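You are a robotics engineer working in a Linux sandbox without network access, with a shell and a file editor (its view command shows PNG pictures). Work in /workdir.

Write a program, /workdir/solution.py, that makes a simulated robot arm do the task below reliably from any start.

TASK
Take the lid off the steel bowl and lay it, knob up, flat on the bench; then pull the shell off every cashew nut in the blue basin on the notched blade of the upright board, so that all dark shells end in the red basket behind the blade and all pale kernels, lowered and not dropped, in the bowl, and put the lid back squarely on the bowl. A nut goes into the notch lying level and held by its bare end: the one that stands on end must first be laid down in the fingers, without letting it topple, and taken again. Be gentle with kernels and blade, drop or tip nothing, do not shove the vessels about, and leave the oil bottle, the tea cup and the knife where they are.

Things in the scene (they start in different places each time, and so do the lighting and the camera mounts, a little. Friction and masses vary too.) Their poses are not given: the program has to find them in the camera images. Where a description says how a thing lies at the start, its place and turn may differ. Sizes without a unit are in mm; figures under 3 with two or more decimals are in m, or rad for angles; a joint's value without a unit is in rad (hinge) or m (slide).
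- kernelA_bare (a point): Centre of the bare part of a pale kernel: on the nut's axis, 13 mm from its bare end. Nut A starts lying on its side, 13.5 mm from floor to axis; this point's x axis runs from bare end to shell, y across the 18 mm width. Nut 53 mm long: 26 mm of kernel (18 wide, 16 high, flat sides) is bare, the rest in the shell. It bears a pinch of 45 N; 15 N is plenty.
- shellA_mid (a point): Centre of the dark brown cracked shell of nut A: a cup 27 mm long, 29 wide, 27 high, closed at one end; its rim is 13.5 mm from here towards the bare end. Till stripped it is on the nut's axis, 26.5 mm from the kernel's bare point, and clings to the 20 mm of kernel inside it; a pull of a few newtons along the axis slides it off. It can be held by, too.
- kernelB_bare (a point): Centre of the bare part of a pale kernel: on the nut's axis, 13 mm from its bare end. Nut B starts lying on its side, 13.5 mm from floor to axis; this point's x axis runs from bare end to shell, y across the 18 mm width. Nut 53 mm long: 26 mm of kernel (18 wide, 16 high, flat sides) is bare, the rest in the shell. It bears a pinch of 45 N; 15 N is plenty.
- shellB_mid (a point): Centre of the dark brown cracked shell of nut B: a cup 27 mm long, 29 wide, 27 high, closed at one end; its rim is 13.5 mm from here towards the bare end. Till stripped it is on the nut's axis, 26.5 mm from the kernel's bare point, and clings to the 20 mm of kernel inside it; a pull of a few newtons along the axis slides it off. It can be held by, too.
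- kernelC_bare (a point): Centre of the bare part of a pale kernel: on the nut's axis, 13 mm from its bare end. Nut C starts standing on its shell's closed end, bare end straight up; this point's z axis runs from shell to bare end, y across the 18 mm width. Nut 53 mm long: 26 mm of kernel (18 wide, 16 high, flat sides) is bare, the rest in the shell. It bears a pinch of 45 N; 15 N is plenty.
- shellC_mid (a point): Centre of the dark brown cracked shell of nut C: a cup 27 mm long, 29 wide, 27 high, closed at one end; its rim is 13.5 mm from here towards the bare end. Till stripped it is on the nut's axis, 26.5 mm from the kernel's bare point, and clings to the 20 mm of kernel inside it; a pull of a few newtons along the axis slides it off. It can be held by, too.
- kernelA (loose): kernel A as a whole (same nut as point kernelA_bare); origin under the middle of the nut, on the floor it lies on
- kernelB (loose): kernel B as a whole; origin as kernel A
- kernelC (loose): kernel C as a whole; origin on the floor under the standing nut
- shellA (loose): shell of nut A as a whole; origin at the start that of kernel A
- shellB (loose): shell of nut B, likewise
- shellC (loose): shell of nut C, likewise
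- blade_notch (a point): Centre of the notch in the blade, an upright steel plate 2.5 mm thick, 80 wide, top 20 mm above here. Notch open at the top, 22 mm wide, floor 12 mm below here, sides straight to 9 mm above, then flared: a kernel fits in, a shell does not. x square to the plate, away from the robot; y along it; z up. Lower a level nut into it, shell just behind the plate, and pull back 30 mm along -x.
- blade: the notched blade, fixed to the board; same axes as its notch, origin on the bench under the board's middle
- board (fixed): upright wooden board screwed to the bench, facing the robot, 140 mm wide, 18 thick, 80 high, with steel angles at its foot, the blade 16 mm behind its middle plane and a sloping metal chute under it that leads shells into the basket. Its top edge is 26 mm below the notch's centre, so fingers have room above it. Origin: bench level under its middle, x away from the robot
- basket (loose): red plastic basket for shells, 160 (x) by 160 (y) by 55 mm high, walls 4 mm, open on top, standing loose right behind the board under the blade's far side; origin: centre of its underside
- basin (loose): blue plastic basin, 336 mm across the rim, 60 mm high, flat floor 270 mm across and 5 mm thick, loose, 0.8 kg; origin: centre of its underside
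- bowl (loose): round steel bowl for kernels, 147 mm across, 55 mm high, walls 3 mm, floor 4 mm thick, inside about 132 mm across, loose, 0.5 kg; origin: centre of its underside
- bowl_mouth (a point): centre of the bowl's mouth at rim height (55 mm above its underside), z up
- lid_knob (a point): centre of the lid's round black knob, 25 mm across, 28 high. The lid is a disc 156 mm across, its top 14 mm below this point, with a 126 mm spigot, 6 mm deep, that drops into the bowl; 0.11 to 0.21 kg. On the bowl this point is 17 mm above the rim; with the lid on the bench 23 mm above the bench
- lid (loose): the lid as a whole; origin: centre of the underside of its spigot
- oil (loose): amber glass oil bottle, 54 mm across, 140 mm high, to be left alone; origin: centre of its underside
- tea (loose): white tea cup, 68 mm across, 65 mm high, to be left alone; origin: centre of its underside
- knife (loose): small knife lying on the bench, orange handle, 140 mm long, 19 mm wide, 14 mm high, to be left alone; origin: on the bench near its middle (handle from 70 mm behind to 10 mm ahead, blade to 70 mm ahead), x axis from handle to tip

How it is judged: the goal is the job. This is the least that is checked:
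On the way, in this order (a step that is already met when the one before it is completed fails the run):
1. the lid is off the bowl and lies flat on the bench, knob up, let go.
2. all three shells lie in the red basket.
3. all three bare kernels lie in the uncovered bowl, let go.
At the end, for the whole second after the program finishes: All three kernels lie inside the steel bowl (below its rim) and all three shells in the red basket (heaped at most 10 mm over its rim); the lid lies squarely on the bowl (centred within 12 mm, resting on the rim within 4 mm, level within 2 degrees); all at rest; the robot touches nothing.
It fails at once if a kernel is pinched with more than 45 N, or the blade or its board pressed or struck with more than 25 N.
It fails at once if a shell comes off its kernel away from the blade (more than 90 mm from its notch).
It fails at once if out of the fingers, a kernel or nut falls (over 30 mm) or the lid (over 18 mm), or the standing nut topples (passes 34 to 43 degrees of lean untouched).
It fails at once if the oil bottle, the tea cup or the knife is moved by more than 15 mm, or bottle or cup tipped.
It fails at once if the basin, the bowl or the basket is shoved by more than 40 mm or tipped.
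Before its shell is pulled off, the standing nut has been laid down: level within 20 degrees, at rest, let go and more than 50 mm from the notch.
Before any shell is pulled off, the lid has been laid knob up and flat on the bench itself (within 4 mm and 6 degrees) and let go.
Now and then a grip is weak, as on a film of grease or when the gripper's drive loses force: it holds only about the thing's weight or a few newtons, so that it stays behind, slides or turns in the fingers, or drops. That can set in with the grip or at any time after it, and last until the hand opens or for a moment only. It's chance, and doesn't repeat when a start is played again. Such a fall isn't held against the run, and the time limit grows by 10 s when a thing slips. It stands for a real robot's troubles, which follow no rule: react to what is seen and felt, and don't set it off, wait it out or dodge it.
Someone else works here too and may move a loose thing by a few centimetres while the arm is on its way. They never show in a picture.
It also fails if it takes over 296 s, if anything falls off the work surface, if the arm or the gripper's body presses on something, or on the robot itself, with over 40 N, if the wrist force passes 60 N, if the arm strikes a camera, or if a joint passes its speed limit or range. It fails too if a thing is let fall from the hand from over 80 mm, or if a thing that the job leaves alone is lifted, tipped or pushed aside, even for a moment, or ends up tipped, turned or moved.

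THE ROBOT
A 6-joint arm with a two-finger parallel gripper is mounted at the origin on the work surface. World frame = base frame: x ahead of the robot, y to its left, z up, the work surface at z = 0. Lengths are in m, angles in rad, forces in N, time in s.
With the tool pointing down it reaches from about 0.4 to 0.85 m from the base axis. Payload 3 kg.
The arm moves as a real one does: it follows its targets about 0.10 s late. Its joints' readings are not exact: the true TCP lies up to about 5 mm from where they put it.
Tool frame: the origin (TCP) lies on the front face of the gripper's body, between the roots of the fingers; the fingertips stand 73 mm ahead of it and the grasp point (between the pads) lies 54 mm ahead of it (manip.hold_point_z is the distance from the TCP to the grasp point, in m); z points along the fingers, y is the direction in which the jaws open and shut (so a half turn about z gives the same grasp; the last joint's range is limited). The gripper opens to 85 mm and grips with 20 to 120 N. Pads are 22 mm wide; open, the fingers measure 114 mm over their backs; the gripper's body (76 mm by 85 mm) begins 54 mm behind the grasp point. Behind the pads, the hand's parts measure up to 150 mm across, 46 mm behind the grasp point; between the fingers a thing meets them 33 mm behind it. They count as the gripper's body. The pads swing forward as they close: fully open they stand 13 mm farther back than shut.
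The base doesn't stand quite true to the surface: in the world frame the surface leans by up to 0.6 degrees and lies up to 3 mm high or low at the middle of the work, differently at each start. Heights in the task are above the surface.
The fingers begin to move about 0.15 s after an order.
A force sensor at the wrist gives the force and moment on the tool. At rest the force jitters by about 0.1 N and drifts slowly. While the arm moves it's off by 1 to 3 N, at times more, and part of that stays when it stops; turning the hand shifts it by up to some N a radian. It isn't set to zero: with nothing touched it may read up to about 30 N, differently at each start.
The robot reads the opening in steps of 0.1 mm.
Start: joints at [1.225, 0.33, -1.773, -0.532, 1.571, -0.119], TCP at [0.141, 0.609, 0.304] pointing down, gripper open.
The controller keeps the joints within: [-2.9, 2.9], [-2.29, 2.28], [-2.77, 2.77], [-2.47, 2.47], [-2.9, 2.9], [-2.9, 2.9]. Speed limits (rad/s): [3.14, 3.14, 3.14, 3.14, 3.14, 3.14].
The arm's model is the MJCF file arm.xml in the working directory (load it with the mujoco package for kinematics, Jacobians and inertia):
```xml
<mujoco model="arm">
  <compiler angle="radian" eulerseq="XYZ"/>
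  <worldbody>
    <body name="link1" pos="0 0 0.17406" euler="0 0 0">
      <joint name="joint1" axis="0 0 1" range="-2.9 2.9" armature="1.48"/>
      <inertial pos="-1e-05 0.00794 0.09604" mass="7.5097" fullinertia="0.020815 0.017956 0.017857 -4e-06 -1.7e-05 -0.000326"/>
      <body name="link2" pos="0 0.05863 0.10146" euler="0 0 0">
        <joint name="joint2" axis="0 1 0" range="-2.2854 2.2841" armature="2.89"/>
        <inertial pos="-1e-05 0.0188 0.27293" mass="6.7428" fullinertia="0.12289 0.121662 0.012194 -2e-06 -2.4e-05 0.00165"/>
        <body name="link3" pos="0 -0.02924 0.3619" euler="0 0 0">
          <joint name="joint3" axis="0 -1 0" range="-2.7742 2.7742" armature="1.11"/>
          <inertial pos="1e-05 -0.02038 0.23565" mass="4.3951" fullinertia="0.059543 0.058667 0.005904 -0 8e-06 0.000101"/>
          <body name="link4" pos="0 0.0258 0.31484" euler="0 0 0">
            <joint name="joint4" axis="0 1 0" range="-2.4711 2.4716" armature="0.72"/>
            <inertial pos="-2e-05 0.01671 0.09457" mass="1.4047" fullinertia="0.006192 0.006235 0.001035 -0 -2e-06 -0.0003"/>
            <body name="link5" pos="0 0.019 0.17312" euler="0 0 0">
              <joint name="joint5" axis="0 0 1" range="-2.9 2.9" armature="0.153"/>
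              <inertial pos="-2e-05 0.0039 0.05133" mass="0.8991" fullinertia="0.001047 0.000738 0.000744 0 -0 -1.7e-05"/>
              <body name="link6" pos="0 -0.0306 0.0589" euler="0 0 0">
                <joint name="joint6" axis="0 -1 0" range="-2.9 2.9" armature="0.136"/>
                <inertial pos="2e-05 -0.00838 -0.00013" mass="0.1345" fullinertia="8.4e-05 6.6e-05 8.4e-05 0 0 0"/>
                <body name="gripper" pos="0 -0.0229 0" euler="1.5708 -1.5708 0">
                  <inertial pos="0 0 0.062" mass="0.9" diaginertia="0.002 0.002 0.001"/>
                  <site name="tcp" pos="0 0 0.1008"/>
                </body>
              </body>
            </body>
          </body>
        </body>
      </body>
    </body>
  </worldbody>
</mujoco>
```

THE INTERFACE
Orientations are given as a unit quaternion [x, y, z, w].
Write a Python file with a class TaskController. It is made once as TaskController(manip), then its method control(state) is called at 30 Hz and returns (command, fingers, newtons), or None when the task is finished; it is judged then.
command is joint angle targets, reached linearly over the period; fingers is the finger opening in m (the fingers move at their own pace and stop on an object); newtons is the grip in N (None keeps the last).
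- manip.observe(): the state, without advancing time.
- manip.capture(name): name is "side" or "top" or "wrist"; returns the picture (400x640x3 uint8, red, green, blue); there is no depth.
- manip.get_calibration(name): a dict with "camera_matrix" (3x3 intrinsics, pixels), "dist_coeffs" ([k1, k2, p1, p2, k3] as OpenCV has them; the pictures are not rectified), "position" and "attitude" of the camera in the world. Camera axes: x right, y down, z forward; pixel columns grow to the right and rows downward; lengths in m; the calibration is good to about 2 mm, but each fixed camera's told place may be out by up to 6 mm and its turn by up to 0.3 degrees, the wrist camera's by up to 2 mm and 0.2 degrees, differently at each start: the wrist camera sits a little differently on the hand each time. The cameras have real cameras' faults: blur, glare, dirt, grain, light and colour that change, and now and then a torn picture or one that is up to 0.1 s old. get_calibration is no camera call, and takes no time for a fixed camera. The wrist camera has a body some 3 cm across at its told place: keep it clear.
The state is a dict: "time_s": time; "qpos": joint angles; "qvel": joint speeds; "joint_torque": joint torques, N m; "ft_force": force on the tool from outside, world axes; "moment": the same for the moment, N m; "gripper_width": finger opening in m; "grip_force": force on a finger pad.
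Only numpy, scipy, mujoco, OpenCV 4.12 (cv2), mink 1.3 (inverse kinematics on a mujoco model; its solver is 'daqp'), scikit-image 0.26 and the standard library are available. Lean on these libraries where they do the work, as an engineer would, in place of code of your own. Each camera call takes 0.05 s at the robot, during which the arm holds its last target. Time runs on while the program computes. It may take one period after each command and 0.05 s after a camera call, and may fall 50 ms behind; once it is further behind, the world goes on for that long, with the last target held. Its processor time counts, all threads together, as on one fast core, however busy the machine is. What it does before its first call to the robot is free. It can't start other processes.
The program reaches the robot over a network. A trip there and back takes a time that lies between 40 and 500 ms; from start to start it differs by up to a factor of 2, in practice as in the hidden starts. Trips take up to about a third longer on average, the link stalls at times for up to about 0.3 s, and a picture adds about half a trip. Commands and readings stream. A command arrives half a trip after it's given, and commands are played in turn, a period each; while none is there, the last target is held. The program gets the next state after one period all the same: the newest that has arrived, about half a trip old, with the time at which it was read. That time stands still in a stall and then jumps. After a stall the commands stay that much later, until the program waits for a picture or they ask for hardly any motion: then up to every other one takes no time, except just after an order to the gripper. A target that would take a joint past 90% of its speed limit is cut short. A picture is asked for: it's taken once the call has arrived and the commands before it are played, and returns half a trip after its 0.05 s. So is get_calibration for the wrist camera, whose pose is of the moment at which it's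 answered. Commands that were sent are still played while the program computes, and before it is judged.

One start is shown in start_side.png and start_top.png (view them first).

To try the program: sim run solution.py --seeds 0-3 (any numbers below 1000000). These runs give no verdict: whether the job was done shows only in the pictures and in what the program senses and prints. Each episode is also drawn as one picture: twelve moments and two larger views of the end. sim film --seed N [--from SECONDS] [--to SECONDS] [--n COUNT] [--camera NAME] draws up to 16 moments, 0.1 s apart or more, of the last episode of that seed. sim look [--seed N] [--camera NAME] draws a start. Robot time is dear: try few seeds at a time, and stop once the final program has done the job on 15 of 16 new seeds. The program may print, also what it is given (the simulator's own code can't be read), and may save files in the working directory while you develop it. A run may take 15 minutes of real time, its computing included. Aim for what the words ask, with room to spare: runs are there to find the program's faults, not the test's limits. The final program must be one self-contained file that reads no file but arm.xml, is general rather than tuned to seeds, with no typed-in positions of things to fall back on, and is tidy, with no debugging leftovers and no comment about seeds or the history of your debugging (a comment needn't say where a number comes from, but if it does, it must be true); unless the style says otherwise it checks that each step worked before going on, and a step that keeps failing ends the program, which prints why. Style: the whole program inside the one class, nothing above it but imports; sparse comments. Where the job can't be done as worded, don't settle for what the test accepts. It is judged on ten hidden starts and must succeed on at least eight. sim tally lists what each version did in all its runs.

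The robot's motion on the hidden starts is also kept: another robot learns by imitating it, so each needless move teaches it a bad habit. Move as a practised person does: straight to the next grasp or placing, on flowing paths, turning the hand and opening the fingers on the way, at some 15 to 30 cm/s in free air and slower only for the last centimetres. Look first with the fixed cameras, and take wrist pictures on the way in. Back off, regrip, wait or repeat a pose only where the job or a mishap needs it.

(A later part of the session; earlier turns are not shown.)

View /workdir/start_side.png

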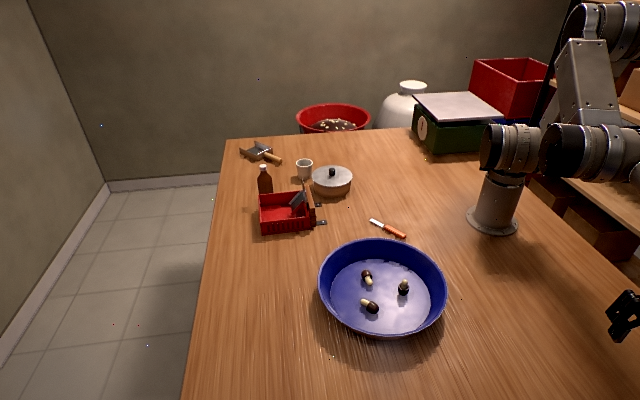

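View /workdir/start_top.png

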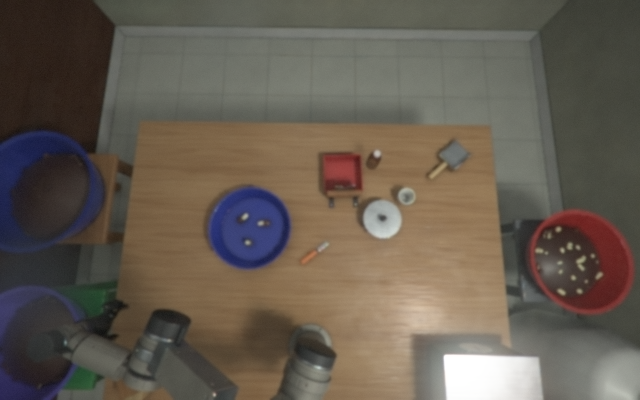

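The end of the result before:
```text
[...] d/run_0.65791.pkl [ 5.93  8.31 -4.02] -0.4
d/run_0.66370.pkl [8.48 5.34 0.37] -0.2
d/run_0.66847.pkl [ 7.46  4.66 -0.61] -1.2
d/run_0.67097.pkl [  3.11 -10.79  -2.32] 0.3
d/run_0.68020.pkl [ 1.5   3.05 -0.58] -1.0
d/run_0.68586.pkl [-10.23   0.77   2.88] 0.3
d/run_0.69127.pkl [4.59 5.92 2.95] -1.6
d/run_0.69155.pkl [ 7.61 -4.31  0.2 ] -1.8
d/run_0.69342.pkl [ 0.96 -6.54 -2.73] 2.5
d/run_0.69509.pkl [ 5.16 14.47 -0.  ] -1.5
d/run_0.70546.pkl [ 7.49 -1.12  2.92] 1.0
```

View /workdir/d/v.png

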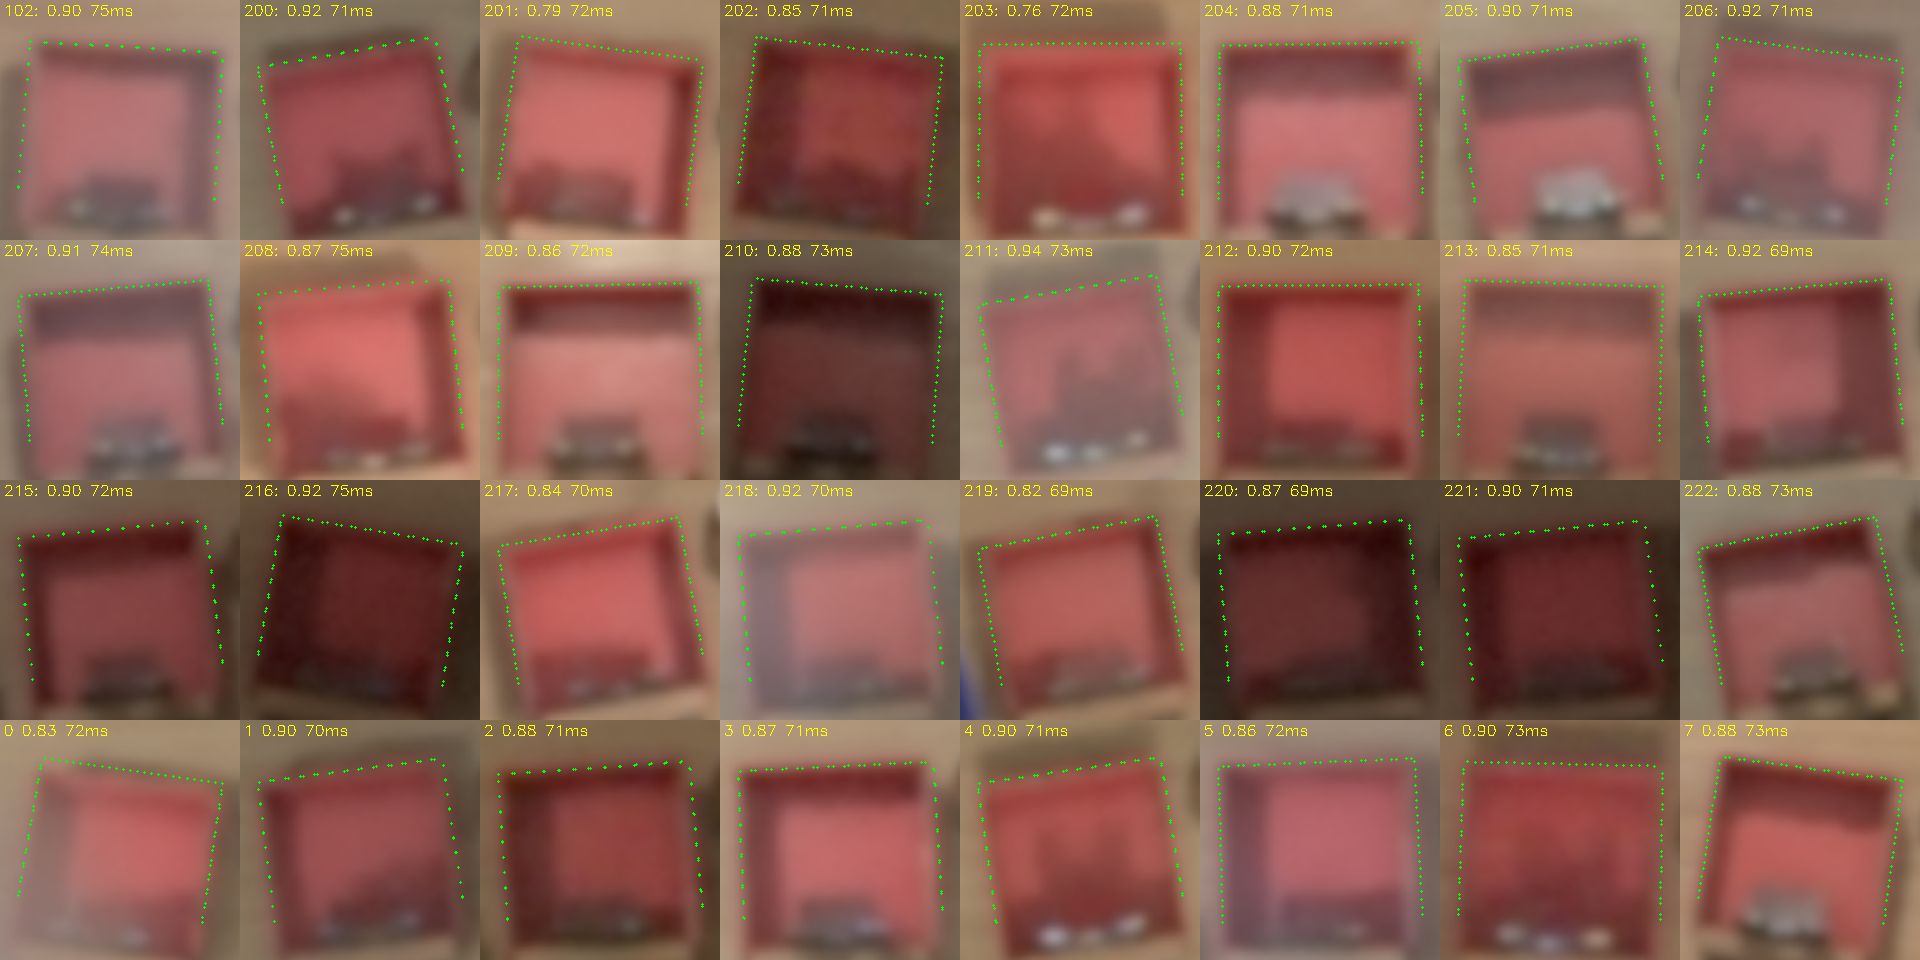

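```bash
cd /workdir && sed -i 's/self.place((-0.075, 0, self.NOTCH_Z/self.place((-0.072, 0, self.NOTCH_Z/' dev/p2_find.py && cat > dev/st4.py <<'E'
from show import *
out=[]
for k in sorted(glob.glob('d/run_*.pkl')):
    L,c=load(k[6:-4]); W=[w for w in L['views'] if w[0]=='top']; W=[w for i,w in enumerate(W) if i==0 or w[4]-W[i-1][4]>2][:4]
    V=[c.make_view(*w[:4]) for w in W]; b=c.survey(V[0])[1]; row=[]; ref=None
    for v in V:
        b=c.find_basket(v,b)
        g=np.stack(np.meshgrid(np.arange(-.1,.1,.004),np.arange(-.1,.1,.004),[-.035],indexing='ij'),-1)[::-1,::-1,0]
        uv=c.project(v,c.place(g,b)); a=c.sample(v['rgb'],uv); t=c.sample(v['tone'],uv)[...,0]
        if ref is None: ref=t; sc=np.median(t[12:38,12:38])-np.median(t[:,:2])
        d=ref-t; d=(d-np.percentile(d[8:35,8:42],40))/sc
        row+=[(a/a[10:40,10:40].max()*230).clip(0,255),np.dstack([(d*400+40).clip(0,255)]*3)]
    while len(row)<8: row.append(row[0]*0)
    im=cv2.resize(np.hstack(row).astype('u1'),None,fx=2.4,fy=2.4); cv2.putText(im,k[6:-4],(3,15),0,.5,(255,255,0)); out.append(im)
sheet(out,2)
E
python dev/st4.py
```

View /workdir/d/v.png

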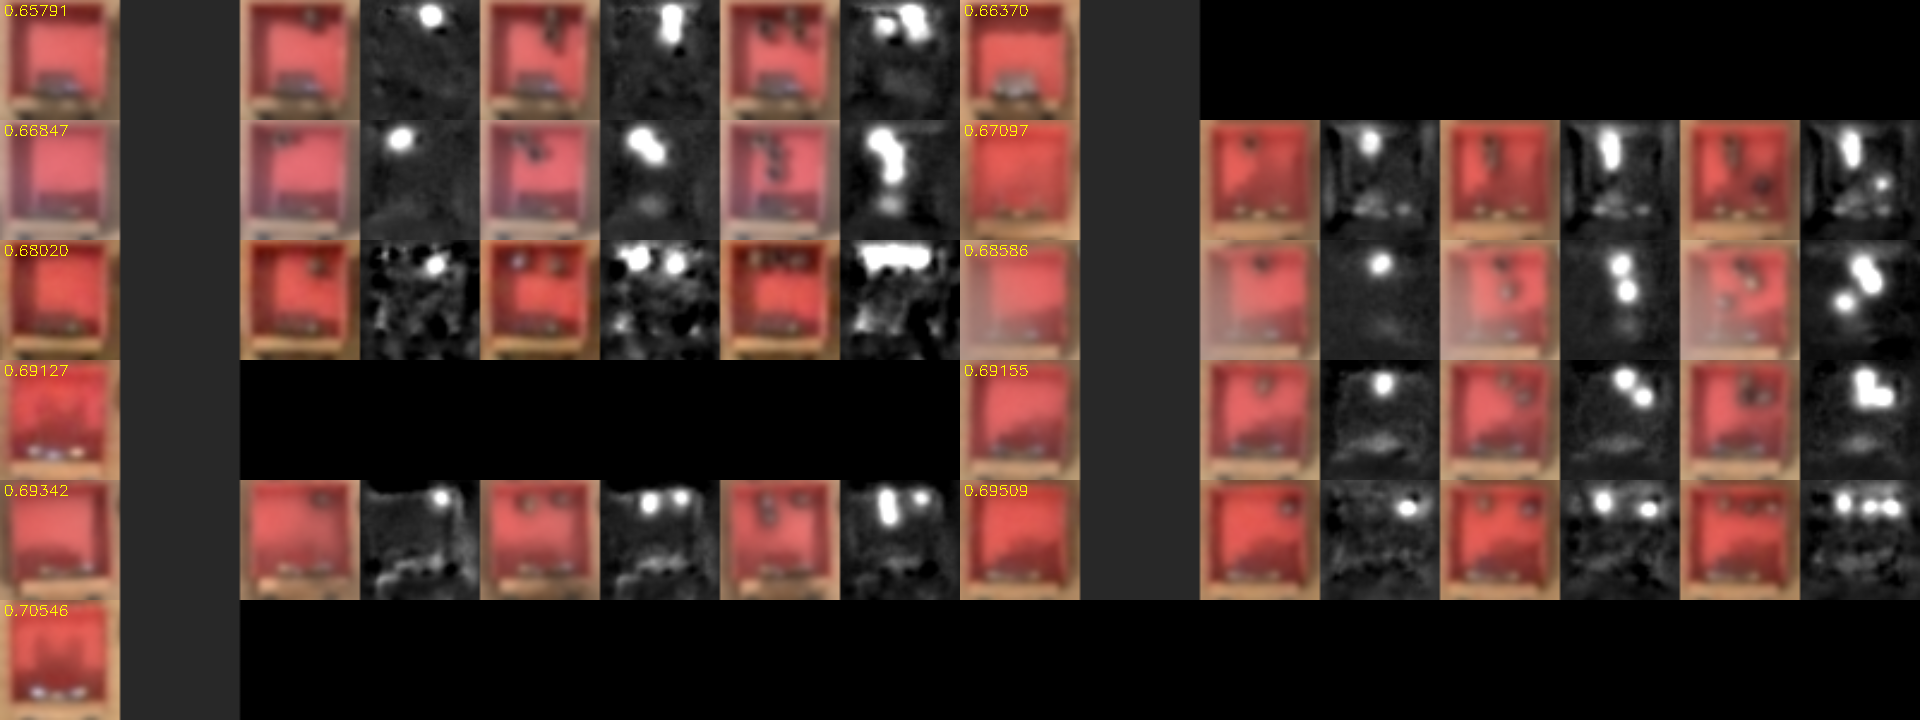

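```bash
cd /workdir && cat > dev/e9.py <<'E'
import sys; sys.path.insert(0,'dev')
from ed import *
between('t','''    def count_shells(self''','''        print(f"The top camera makes''','''    def check_shell(self):
        """A shell that has arrived shows as a new dull spot in the red of the basket."""
        for wait in (0.05, 0.3, 0.6):
            yield from self.look("top", wait)
            basket = self.find_basket(self.view, self.basket)
            if basket is not None:
                self.basket, redness = basket, self.basket_redness(self.view, basket)
                dulled = self.redness - redness
                if dulled.max() - np.median(dulled) > 0.2 * np.median(self.redness):
                    self.redness, self.unchecked_shell = redness, False
                    return
''')
sub('t','''        print(f"The top camera makes out fewer than {wanted} shells in the basket")''','''        raise RuntimeError("the shell has not arrived in the basket")''')
sub('t','''        yield from self.count_shells(count + 1)
''','''        if self.unchecked_shell:
            yield from self.check_shell()
''')
sub('t','''                    self.piece = ("kernel", self.piece[1])
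''','''                    self.piece = ("kernel", self.piece[1])
''')
sub('t','''self.piece, self.lost = self.nuts.pop(0), False''','''self.piece, self.lost, self.unchecked_shell = self.nuts.pop(0), False, True''')
sub('t','''        self.overview = self.view
''','''        self.overview, self.redness = self.view, self.basket_redness(self.view, self.basket)
''')
sub('f','''    def survey(self''','''    def basket_redness(self, view, basket):
        """How much redder than the bench each part of the basket's floor is."""
        grid, _ = self.plan_view(view, np.array([0, 0, -0.035]), 25, 0.004)
        red = self.sample(view["tone"], self.project(view, self.place(grid, basket)))[..., 0]
        return cv2.GaussianBlur(red, (0, 0), 1)[10:43, 8:43] - np.median(red[:, [0, -1]])

    def survey(self''')
between('dev/dbg.py','''    def find_basket(s,v)''','''    def glide''','''    def basket_redness(s,v,b):
        r=super().basket_redness(v,b)
        if hasattr(s,'redness'): d=s.redness-r; s.L['ev'].append((s.state['time_s'],'w=sh%.2f'%((d.max()-np.median(d))/np.median(s.redness))))
        return r
''')
E
python dev/e9.py; cat > dev/st4.py <<'E'
from show import *
for k in sorted(glob.glob('d/run_*.pkl')):
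    L,c=load(k[6:-4]); W=[w for w in L['views'] if w[0]=='top']
    V=[c.make_view(*w[:4]) for w in W]; b=c.survey(V[0])[1]; ref=None; o=[]
    for v,w in zip(V,W):
        t=time.process_time(); b=c.find_basket(v,b); r=c.basket_redness(v,b); t=time.process_time()-t
        if ref is not None: d=ref-r; o.append('%.0fs:%.2f'%(w[4],(d.max()-np.median(d))/np.median(ref)))
        ref=r
    print(k,o,round(t*1000))
from st import each
print([round(float((lambda R:((R[0]-R[1]).max()-np.median(R[0]-R[1]))/np.median(R[0]))([c.basket_redness(v,c.survey(v)[1]) for v in [c.make_view('top',im,c.q,.08) for im in D['top']]])),2) for s,D,c in each()])
E
python dev/st4.py
```

```text
d/run_0.65791.pkl ['49s:1.06', '69s:0.66', '93s:0.58'] 21
d/run_0.66370.pkl [] 22
d/run_0.66847.pkl ['40s:0.71', '66s:0.63', '95s:0.73'] 21
d/run_0.67097.pkl ['27s:0.53', '27s:0.03', '45s:0.61', '71s:0.46', '71s:0.02'] 21
d/run_0.68020.pkl ['24s:0.75', '43s:1.15', '96s:0.92'] 21
d/run_0.68586.pkl ['54s:0.59', '70s:0.85', '95s:0.87'] 21
d/run_0.69127.pkl [] 22
d/run_0.69155.pkl ['54s:0.66', '69s:0.73', '92s:0.58'] 22
d/run_0.69342.pkl ['24s:0.56', '40s:0.76', '64s:0.61', '64s:0.03'] 21
d/run_0.69509.pkl ['25s:0.74', '42s:0.65', '42s:0.08', '67s:0.55', '67s:0.14'] 21
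d/run_0.70546.pkl [] 21
[0.02, 0.12, 0.03, 0.37, 0.03, 0.08, 0.03, 0.03, 0.15, 0.06, 0.12, 0.08, 0.08, 0.07, 0.04, 0.04, 0.13, 0.12, 0.08, 0.02, 0.03, 0.07, 0.11, 0.18, 0.02, 0.04, 0.17, 0.06, 0.06, 0.03, 0.13, 0.04]
```

```bash
cd /workdir && cat > dev/st5.py <<'E'
from st import *
o1=[];o2=[]
for s,D,c in each():
    v=c.make_view('wrist',D['wrist'][0],c.q,.085); on=dict(v,**c.cameras['wrist'],clear=np.ones_like(v['clear']))
    sh,pm=c.fit(on,'pads',np.zeros(6),(.002,.002,.002,0,0,0),(8,5,3,2))
    v=c.make_view('top',D['top'][0],c.q,.085); c.basin,c.basket,c.board,c.lid,c.bottle=c.survey(v); c.bowl=c.lid.copy(); c.overview=v
    spot=c.free_spot(v)
    g,uv=c.plan_view(v,np.array([.55,-.2,.01]),80,.004); im=c.sample(v['rgb'],uv); im=(255*(im/np.percentile(im,99)).clip(0,1)).astype('u1')
    P=lambda p:tuple(((c.onto(v,p,.01)-g[0,0])[1::-1]/.004).round().astype(int).tolist())
    cv2.circle(im,P(np.r_[spot,.01]),20,(0,255,0)); cv2.circle(im,P(c.bottle[:3]),5,(0,255,255))
    im=cv2.resize(np.ascontiguousarray(im[::-1,::-1]),(240,240)); cv2.putText(im,s,(3,15),0,.5,(255,255,0)); o1.append(im)
    w=c.make_view('side',D['side'][0],c.q,.085); S=[]; f=c.scan; c.scan=lambda *a,**k:(S.append(f(*a,**k)),S[-1])[1]
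    n=c.find_nuts(w); n2=c.find_nuts(c.make_view('side',D['side'][1],c.q,.085))
    print(s,'pads %.2f'%pm,sh[:3]*1000,'nuts',np.array([m[2] for m in S[0]]),np.array([x[0][2] for x in S[1:4]]),n2 is not None)
    w['rgb']=(w['rgb']*255/np.percentile(w['rgb'],99)).clip(0,255)
    o2.append(draw(c,w,n or [m[:2] for m in S[0]],s+('' if n else 'NONE'),S=240,zoom=3.5))
sheet(o1,8,'d/v2.png'); sheet(o2,8)
E
python dev/st5.py
```

View /workdir/d/v.png

View /workdir/d/v2.png

```text
102: pads 0.93 [0.38 0.38 2.7 ] nuts [0.99 0.96 0.92] [0.57 0.42 0.9 ] True
200: pads 0.90 [0.13 0.27 1.59] nuts [0.97 0.94 0.83] [0.52 0.44 0.89] True
201: pads 0.86 [-0.12  0.3   0.98] nuts [0.9  0.89 0.88] [0.85 0.71 0.69] True
202: pads 0.91 [-1.65 -0.33  1.3 ] nuts [1.01 1.   0.93] [0.4  0.37 1.09] True
203: pads 0.88 [-0.73  1.    2.52] nuts [1.   0.96 0.85] [0.57 0.6  0.97] True
204: pads 0.89 [-0.09  0.21  0.65] nuts [1.01 0.96 0.81] [0.6  0.47 0.94] True
205: pads 0.88 [ 1.55 -0.29 -0.37] nuts [1.01 0.98 0.93] [0.36 0.72 0.96] True
206: pads 0.87 [0.7  0.55 1.24] nuts [0.93 0.92 0.73] [0.81 0.71 0.81] True
207: pads 0.86 [ 1.66 -0.4   0.15] nuts [0.91 0.67 0.61] [0.35 0.55 0.75] True
208: pads 0.87 [ 0.8   1.55 -0.9 ] nuts [0.92 0.9  0.85] [0.52 0.51 0.94] True
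209: pads 0.90 [-0.06  0.28 -0.54] nuts [0.93 0.88 0.73] [0.29 0.28 0.86] True
210: pads 0.90 [-1.35  1.88  0.67] nuts [0.96 0.96 0.82] [0.58 0.5  0.9 ] True
211: pads 0.88 [0.75 0.35 0.47] nuts [1.03 0.93 0.84] [0.58 0.96 0.97] True
212: pads 0.89 [-1.82 -0.26 -0.19] nuts [1.03 0.99 0.88] [0.52 0.46 0.96] True
213: pads 0.90 [-0.37  1.01 -0.26] nuts [0.91 0.88 0.84] [0.86 0.45 0.87] True
214: pads 0.86 [0.64 1.12 0.63] nuts [0.94 0.93 0.81] [0.56 0.51 0.81] True
215: pads 0.91 [0.44 0.81 1.  ] nuts [1.03 1.01 0.89] [0.41 0.37 1.  ] True
216: pads 0.94 [0.58 1.78 2.01] nuts [1.   0.98 0.84] [0.4  0.44 0.96] True
217: pads 0.89 [-0.61  1.32  1.2 ] nuts [0.86 0.83 0.76] [0.53 0.5  0.59] True
218: pads 0.91 [-0.01  1.71  1.23] nuts [1.01 0.99 0.94] [0.52 0.49 1.04] True
219: pads 0.84 [ 0.45  1.09 -0.79] nuts [1.   0.91 0.86] [0.74 0.97 0.47] True
220: pads 0.91 [ 0.24 -0.65  0.82] nuts [0.94 0.93 0.93] [0.44 0.68 0.93] True
221: pads 0.91 [1.1  0.41 0.07] nuts [1.02 0.98 0.97] [0.5  0.29 1.02] True
222: pads 0.89 [-0.99  1.94 -0.67] nuts [1.   0.99 0.88] [0.41 0.53 0.99] True
0 pads 0.86 [-1.19  1.24 -0.14] nuts [1.02 0.97 0.89] [0.64 0.39 0.96] True
1 pads 0.90 [-0.73 -0.62 -0.16] nuts [0.99 0.98 0.87] [0.47 0.6  0.94] True
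2 pads 0.87 [-1.64  0.98  0.76] nuts [1.05 0.99 0.97] [0.89 0.55 1.04] True
3 pads 0.89 [ 0.34  0.79 -0.72] nuts [1.04 1.01 0.95] [0.49 0.51 1.  ] True
4 pads 0.79 [0.48 0.66 1.65] nuts [0.91 0.88 0.83] [0.56 0.62 0.85] True
5 pads 0.89 [1.4  1.11 1.17] nuts [1.01 0.84 0.84] [0.56 1.   0.31] True
6 pads 0.86 [-0.2   1.35 -0.77] nuts [0.99 0.97 0.84] [0.67 0.74 0.92] True
7 pads 0.91 [-0.    0.2  -0.28] nuts [0.99 0.97 0.88] [0.47 0.54 0.94] True
```

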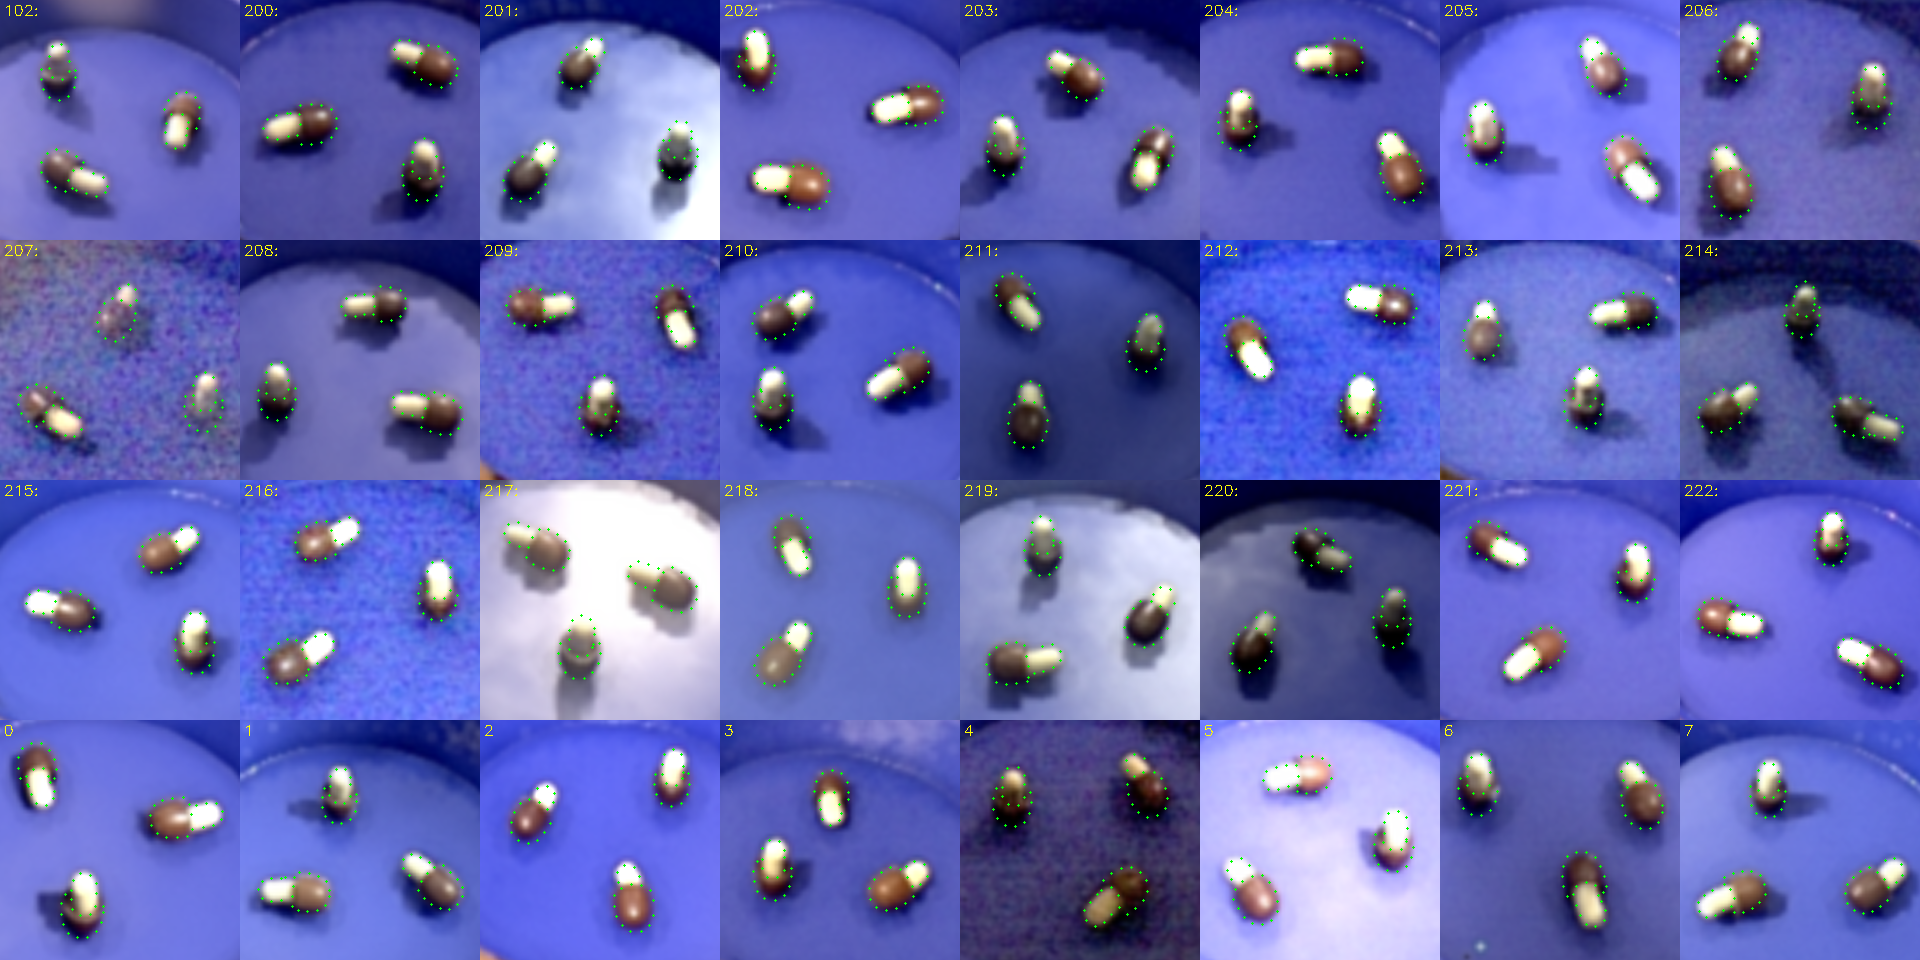

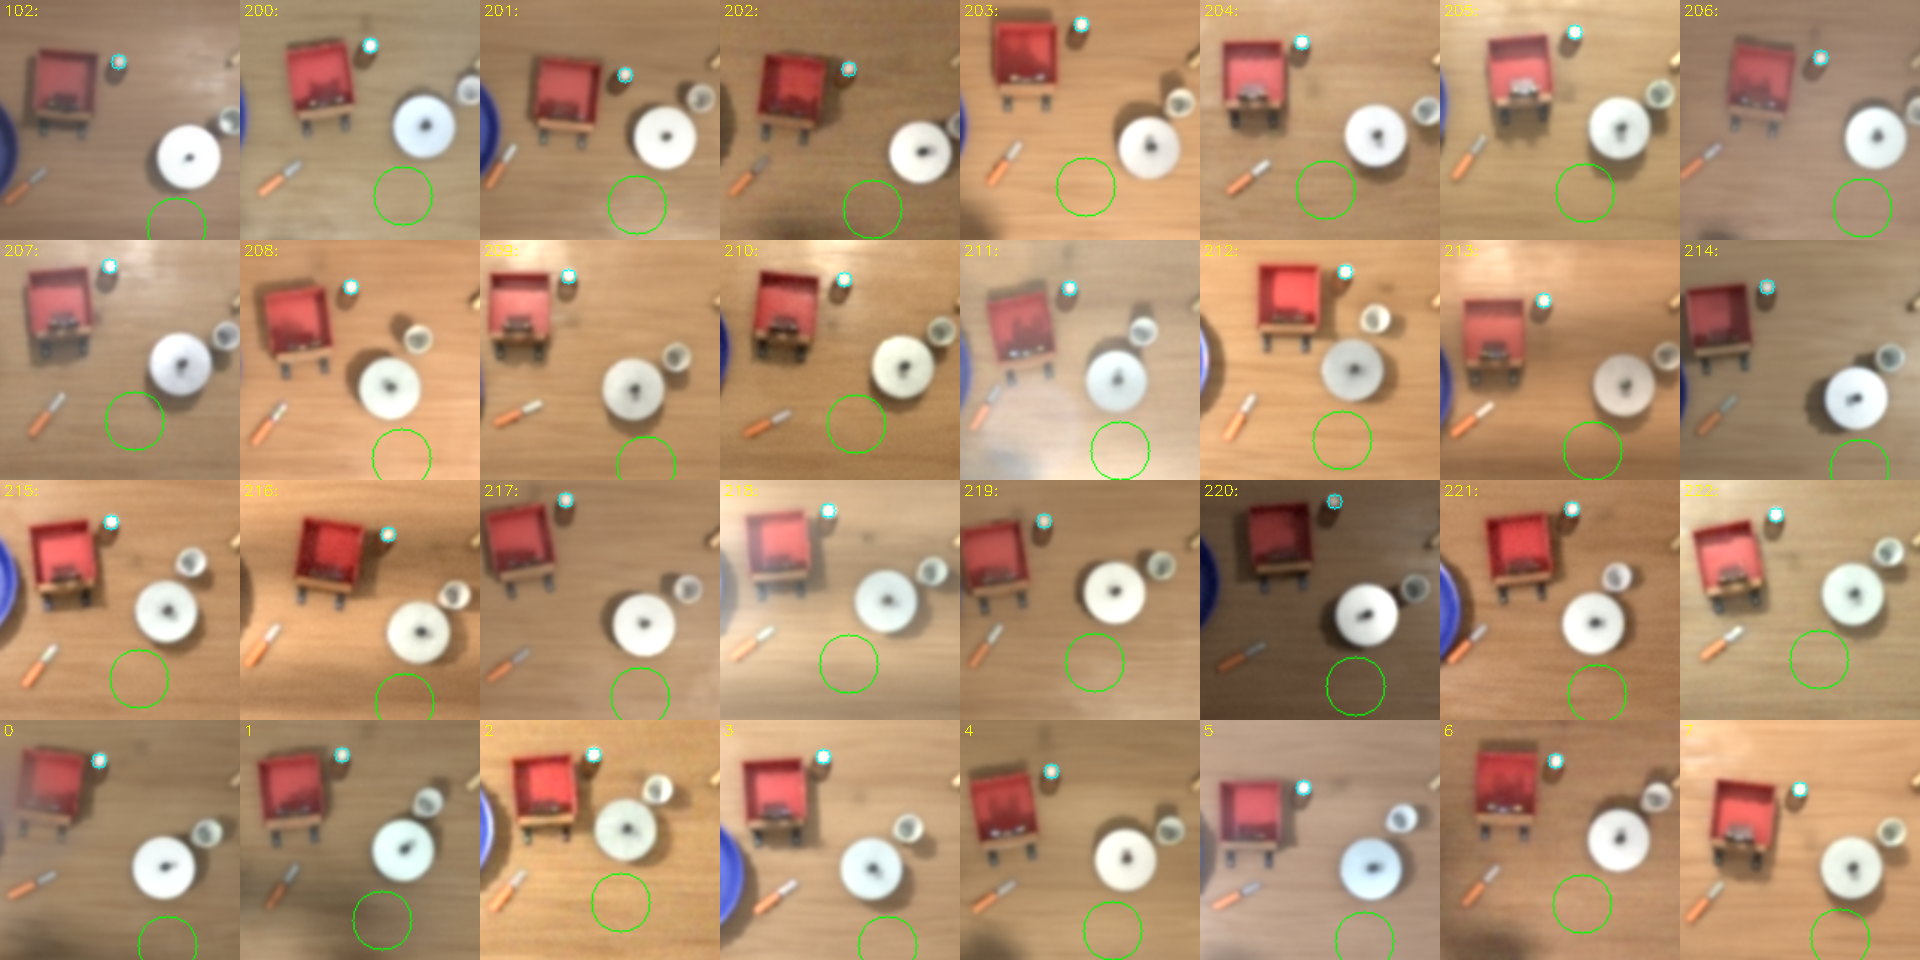

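```bash
cd /workdir && sed -i 's/if lying\[-1\]\[2\] < 0.55/if lying[-1][2] < 0.45/; s/if basket is None or match < 0.45/if basket is None or match < 0.35/' dev/p2_find.py && cat > dev/st6.py <<'E'
from st import *
o=[]
for s,D,c in each():
    im=D['wrist'][0]; n=np.median(abs(im.astype(float)-cv2.medianBlur(im,3))[:250].mean(2))
    im=cv2.resize(im,(320,200),interpolation=cv2.INTER_NEAREST); cv2.putText(im,s+' %.1f'%n,(3,15),0,.5,(255,255,0)); o.append(im)
sheet(o,6)
E
python dev/st6.py
```

View /workdir/d/v.png

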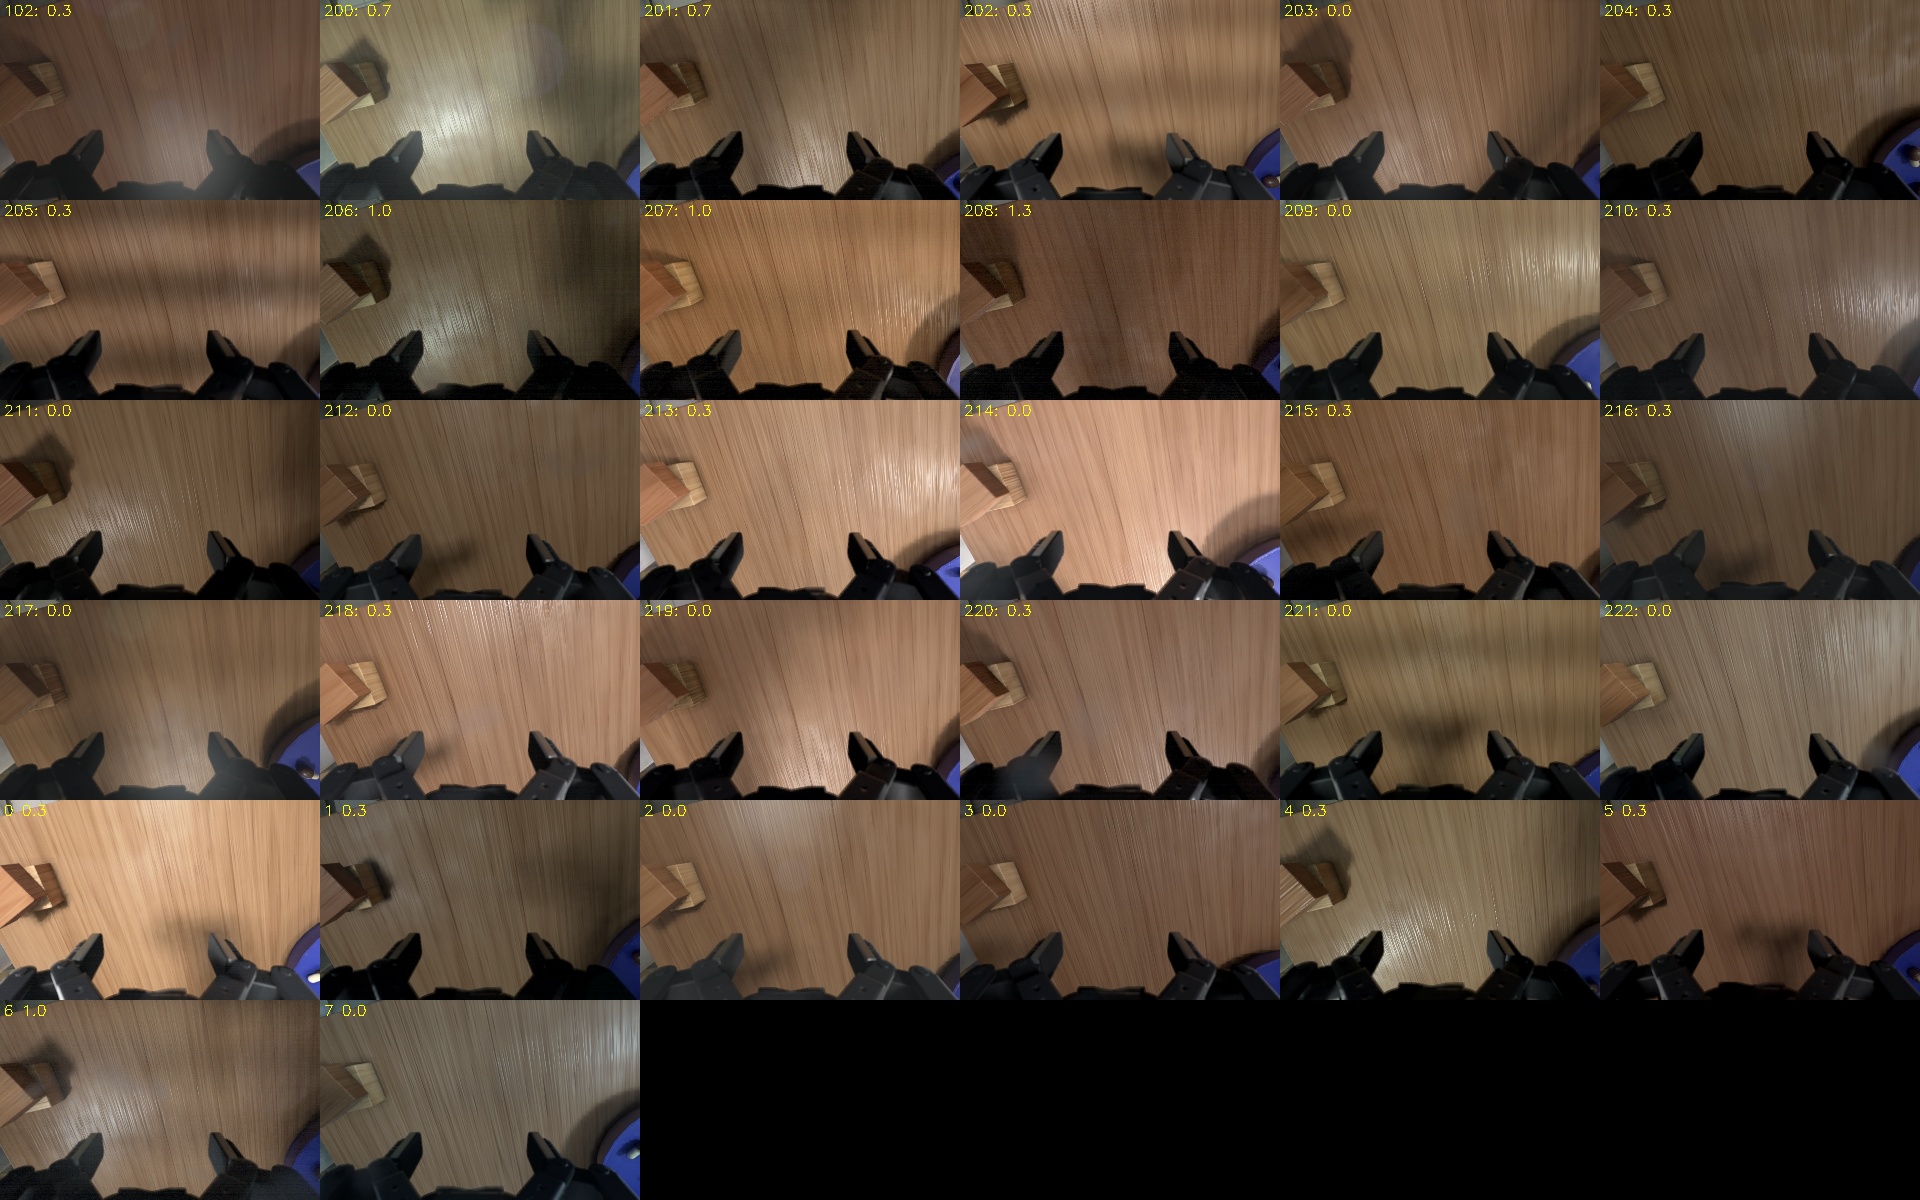

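```bash
cd /workdir && sim run dev/dbg.py --seeds 102,206,214,217
```

```text
seed 102: ran (78.7 s, 0.78 s of it while the program computed)
  peaks (forces smoothed over 0.04 s; joint_speed as a share of its limit): {'wrist_N': 15.85, 'joint_speed': 0.73}
  printed:
    key 0.69592
      piece off by 14 at 15.0
      piece off by 12 at 31.1
    lid on? True [ 0.9385 -0.8445] 0.932275507884911 [-0.4402  0.1295] [0.3228 0.4531]
    Done in 77.4 s
    weak: []
    F: lid_of=18 pick=1 strip=2 pull=2 deposi=2 pick=1 strip=2 pull=2 deposi=2 pick_s=2 lay_do=4 pick=2 strip=2 pull=2 deposi=2 lid_on=13 lid_on=1 gripmax 25
      pull y -0.1..0.6 z -1.2..0.2 F [2.1 0.7 1. ];  pull y -0.2..1.3 z -1.0..0.0 F [ 2.4 -0.7  0.9];  pull y -0.2..1.5 z -1.1..0.0 F [ 1.6 -0.6  1.2];
    min match {'basket': 0.89, 'y': 0.9, 'lid': 0.85, 'basin': 0.19, 'piece': 0.74, 'heldl': 0.7, 'board': 0.67, 'heldk': 0.57, 'bowl': 0.68, 'kernels': 0.68, 'held_lid': 0.8} levels [-3.  -3.8 -0.8  0.6 -0.3]
    lid_off@0 w=24.2 w=[T7.1] approach@11 pick@15 w=17.5 strip@17 pull@21 deposit@23 w=sh1.18 w=[-0.0] approach@27 pick@31 w=17.4 strip@33 pull@38 deposit@39 w=sh0.97 w=[-0.0] approach@44 pick_standing@47 w=15.7 lay_down@50 w=[T5.7] approach@54 pick@56 w=15.4 strip@57 pull@62 deposit@63 w=sh0.95 w=[-0.0] lid_on@68 w=24.2 w=[T5.6] lid_on@76
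seed 206: ran (102.37 s, 1.75 s of it while the program computed)
  peaks (forces smoothed over 0.04 s; joint_speed as a share of its limit): {'wrist_N': 20.33, 'joint_speed': 0.79}
  printed:
    key 0.68947
    At 39.6 s, shelling nut 1: nothing lies where it was seen
      piece off by 25 at 43.8
      piece off by 15 at 50.9
    At 52.9 s, shelling nut 1: the standing nut is out of sight
      piece off by 13 at 54.9
    Stopped at 101.0 s: shelling nut 1 keeps failing: the standing nut is out of sight
    weak: []
    F: lid_of=22 pick=1 strip=2 pull=2 lay_do=3 pick=3 lay_do=15 search=2 pick=6 lay_do=16 pick_s=1 pick=6 strip=6 lay_do=2 pick=6 strip=2 lay_do=2 pick=3 strip=2 lay_do=2 pick=2 strip=2 lay_do=2 gripmax 23
      pull y -0.0..0.5 z -1.1..0.3 F [ 2.7 -0.9  0.6];
    min match {'basket': 0.92, 'y': 0.92, 'lid': 0.91, 'basin': 0.56, 'piece': 0.39, 'heldl': 0.32, 'board': 0.57, 'heldk': 0.88} levels [-1.5 -3.5 -2.2 -2.3 -1.7 -2.5 -1.3 -2.1 -2.  -0.2 -1.6 -1.5 -2.2 -2.1]
    lid_off@1 w=24.2 w=[T6.0] approach@12 pick@16 w=17.4 strip@17 pull@22 lay_down@25 w=[-0.0] approach@30 pick@32 w=19.2 lay_down@35 w=[T2.9] approach@38 search@40 approach@41 pick@44 w=19.0 lay_down@47 w=[T2.6] approach@50 pick_standing@51 approach@53 pick@55 w=17.2 strip@58 lay_down@61 w=[-0.0] approach@66 pick@67 w=17.2 strip@69 lay_down@72 w=[-0.0] approach@77 pick@79 w=17.2 strip@81 lay_down@84 w=[-0.0] approach@89 pick@91 w=17.4 strip@93 lay_down@96 w=[-0.0]
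seed 214: ran (79.49 s, 0.83 s of it while the program computed)
  peaks (forces smoothed over 0.04 s; joint_speed as a share of its limit): {'wrist_N': 16.39, 'joint_speed': 0.76}
  printed:
    key 0.67060
    lid on? True [ 1.0611 -0.6332] 0.8156930206403568 [-0.1088 -0.1336] [0.2064 0.9569]
    Done in 78.2 s
    weak: []
    F: lid_of=15 pick=1 strip=3 pull=3 deposi=3 pick=2 strip=2 pull=3 deposi=3 pick_s=3 lay_do=5 pick=3 strip=2 pull=4 deposi=9 lid_on=19 lid_on=1 gripmax 24
      pull y -0.3..1.2 z -0.6..0.0 F [ 2.7  1.1 -0.9];  pull y -0.1..1.5 z -0.8..0.0 F [2.1 0.9 2.8];  pull y 0.1..1.6 z -0.5..0.0 F [ 2.2 -1.   3.5];
    min match {'basket': 0.9, 'y': 0.93, 'lid': 0.88, 'basin': 0.7, 'piece': 0.69, 'heldl': 0.77, 'board': 0.64, 'heldk': 0.68, 'bowl': 0.67, 'kernels': 0.91, 'held_lid': 0.67} levels [-1.4 -3.3  3.   2.8  2.   4.6]
    lid_off@1 w=24.2 w=[T6.1] approach@11 pick@16 w=17.4 strip@17 pull@22 deposit@23 w=sh0.95 w=[--0.0] approach@28 pick@32 w=17.4 strip@33 pull@38 deposit@40 w=sh0.70 w=[--0.0] approach@44 pick_standing@48 w=18.0 lay_down@51 w=[T6.5] approach@54 pick@56 w=17.4 strip@58 pull@62 deposit@64 w=sh0.62 w=[T1.8] lid_on@68 w=24.2 w=[T5.3] lid_on@77
seed 217: ran (80.3 s, 0.76 s of it while the program computed)
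  peaks (forces smoothed over 0.04 s; joint_speed as a share of its limit): {'wrist_N': 13.32, 'joint_speed': 0.77}
  printed:
    key 0.69488
    lid on? True [ 1.2603 -0.9873] 0.8225646207764559 [-0.0777 -0.0539] [ 0.4142 -0.1578]
    Done in 79.0 s
    weak: []
    F: lid_of=13 pick=1 strip=2 pull=2 deposi=2 pick=2 strip=2 pull=6 deposi=2 pick_s=2 lay_do=4 pick=2 strip=2 pull=2 deposi=2 lid_on=15 lid_on=1 gripmax 25
      pull y -0.1..0.6 z -1.4..1.6 F [ 2.2  0.5 -1. ];  pull y -0.0..1.3 z -1.2..0.0 F [2.  5.6 0.7];  pull y -0.2..1.7 z -1.4..0.3 F [2.1 1.  0.8];
    min match {'basket': 0.81, 'y': 0.83, 'lid': 0.88, 'basin': 0.72, 'piece': 0.72, 'heldl': 0.71, 'board': 0.57, 'heldk': 0.6, 'bowl': 0.63, 'kernels': 0.76, 'held_lid': 0.63} levels [ 4.5  5.8 -0.3 -0.6  0.6  0.1]
    lid_off@0 w=24.2 w=[T9.2] approach@10 pick@15 w=17.4 strip@17 pull@21 deposit@23 w=sh0.76 w=[-0.0] approach@27 pick@32 w=17.4 strip@33 pull@38 deposit@40 w=sh0.31 w=[-0.0] approach@44 pick_standing@48 w=18.7 lay_down@51 w=[T6.1] approach@55 pick@57 w=17.4 strip@58 pull@63 deposit@65 w=sh0.49 w=[-0.0] lid_on@69 w=24.2 w=[T5.1] lid_on@78
seed 102 drawn, picture: /workdir/pics/film_65_102.png
seed 206 drawn, picture: /workdir/pics/film_65_206.png
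seed 214 drawn, picture: /workdir/pics/film_65_214.png
seed 217 drawn, picture: /workdir/pics/film_65_217.png
4 run
```

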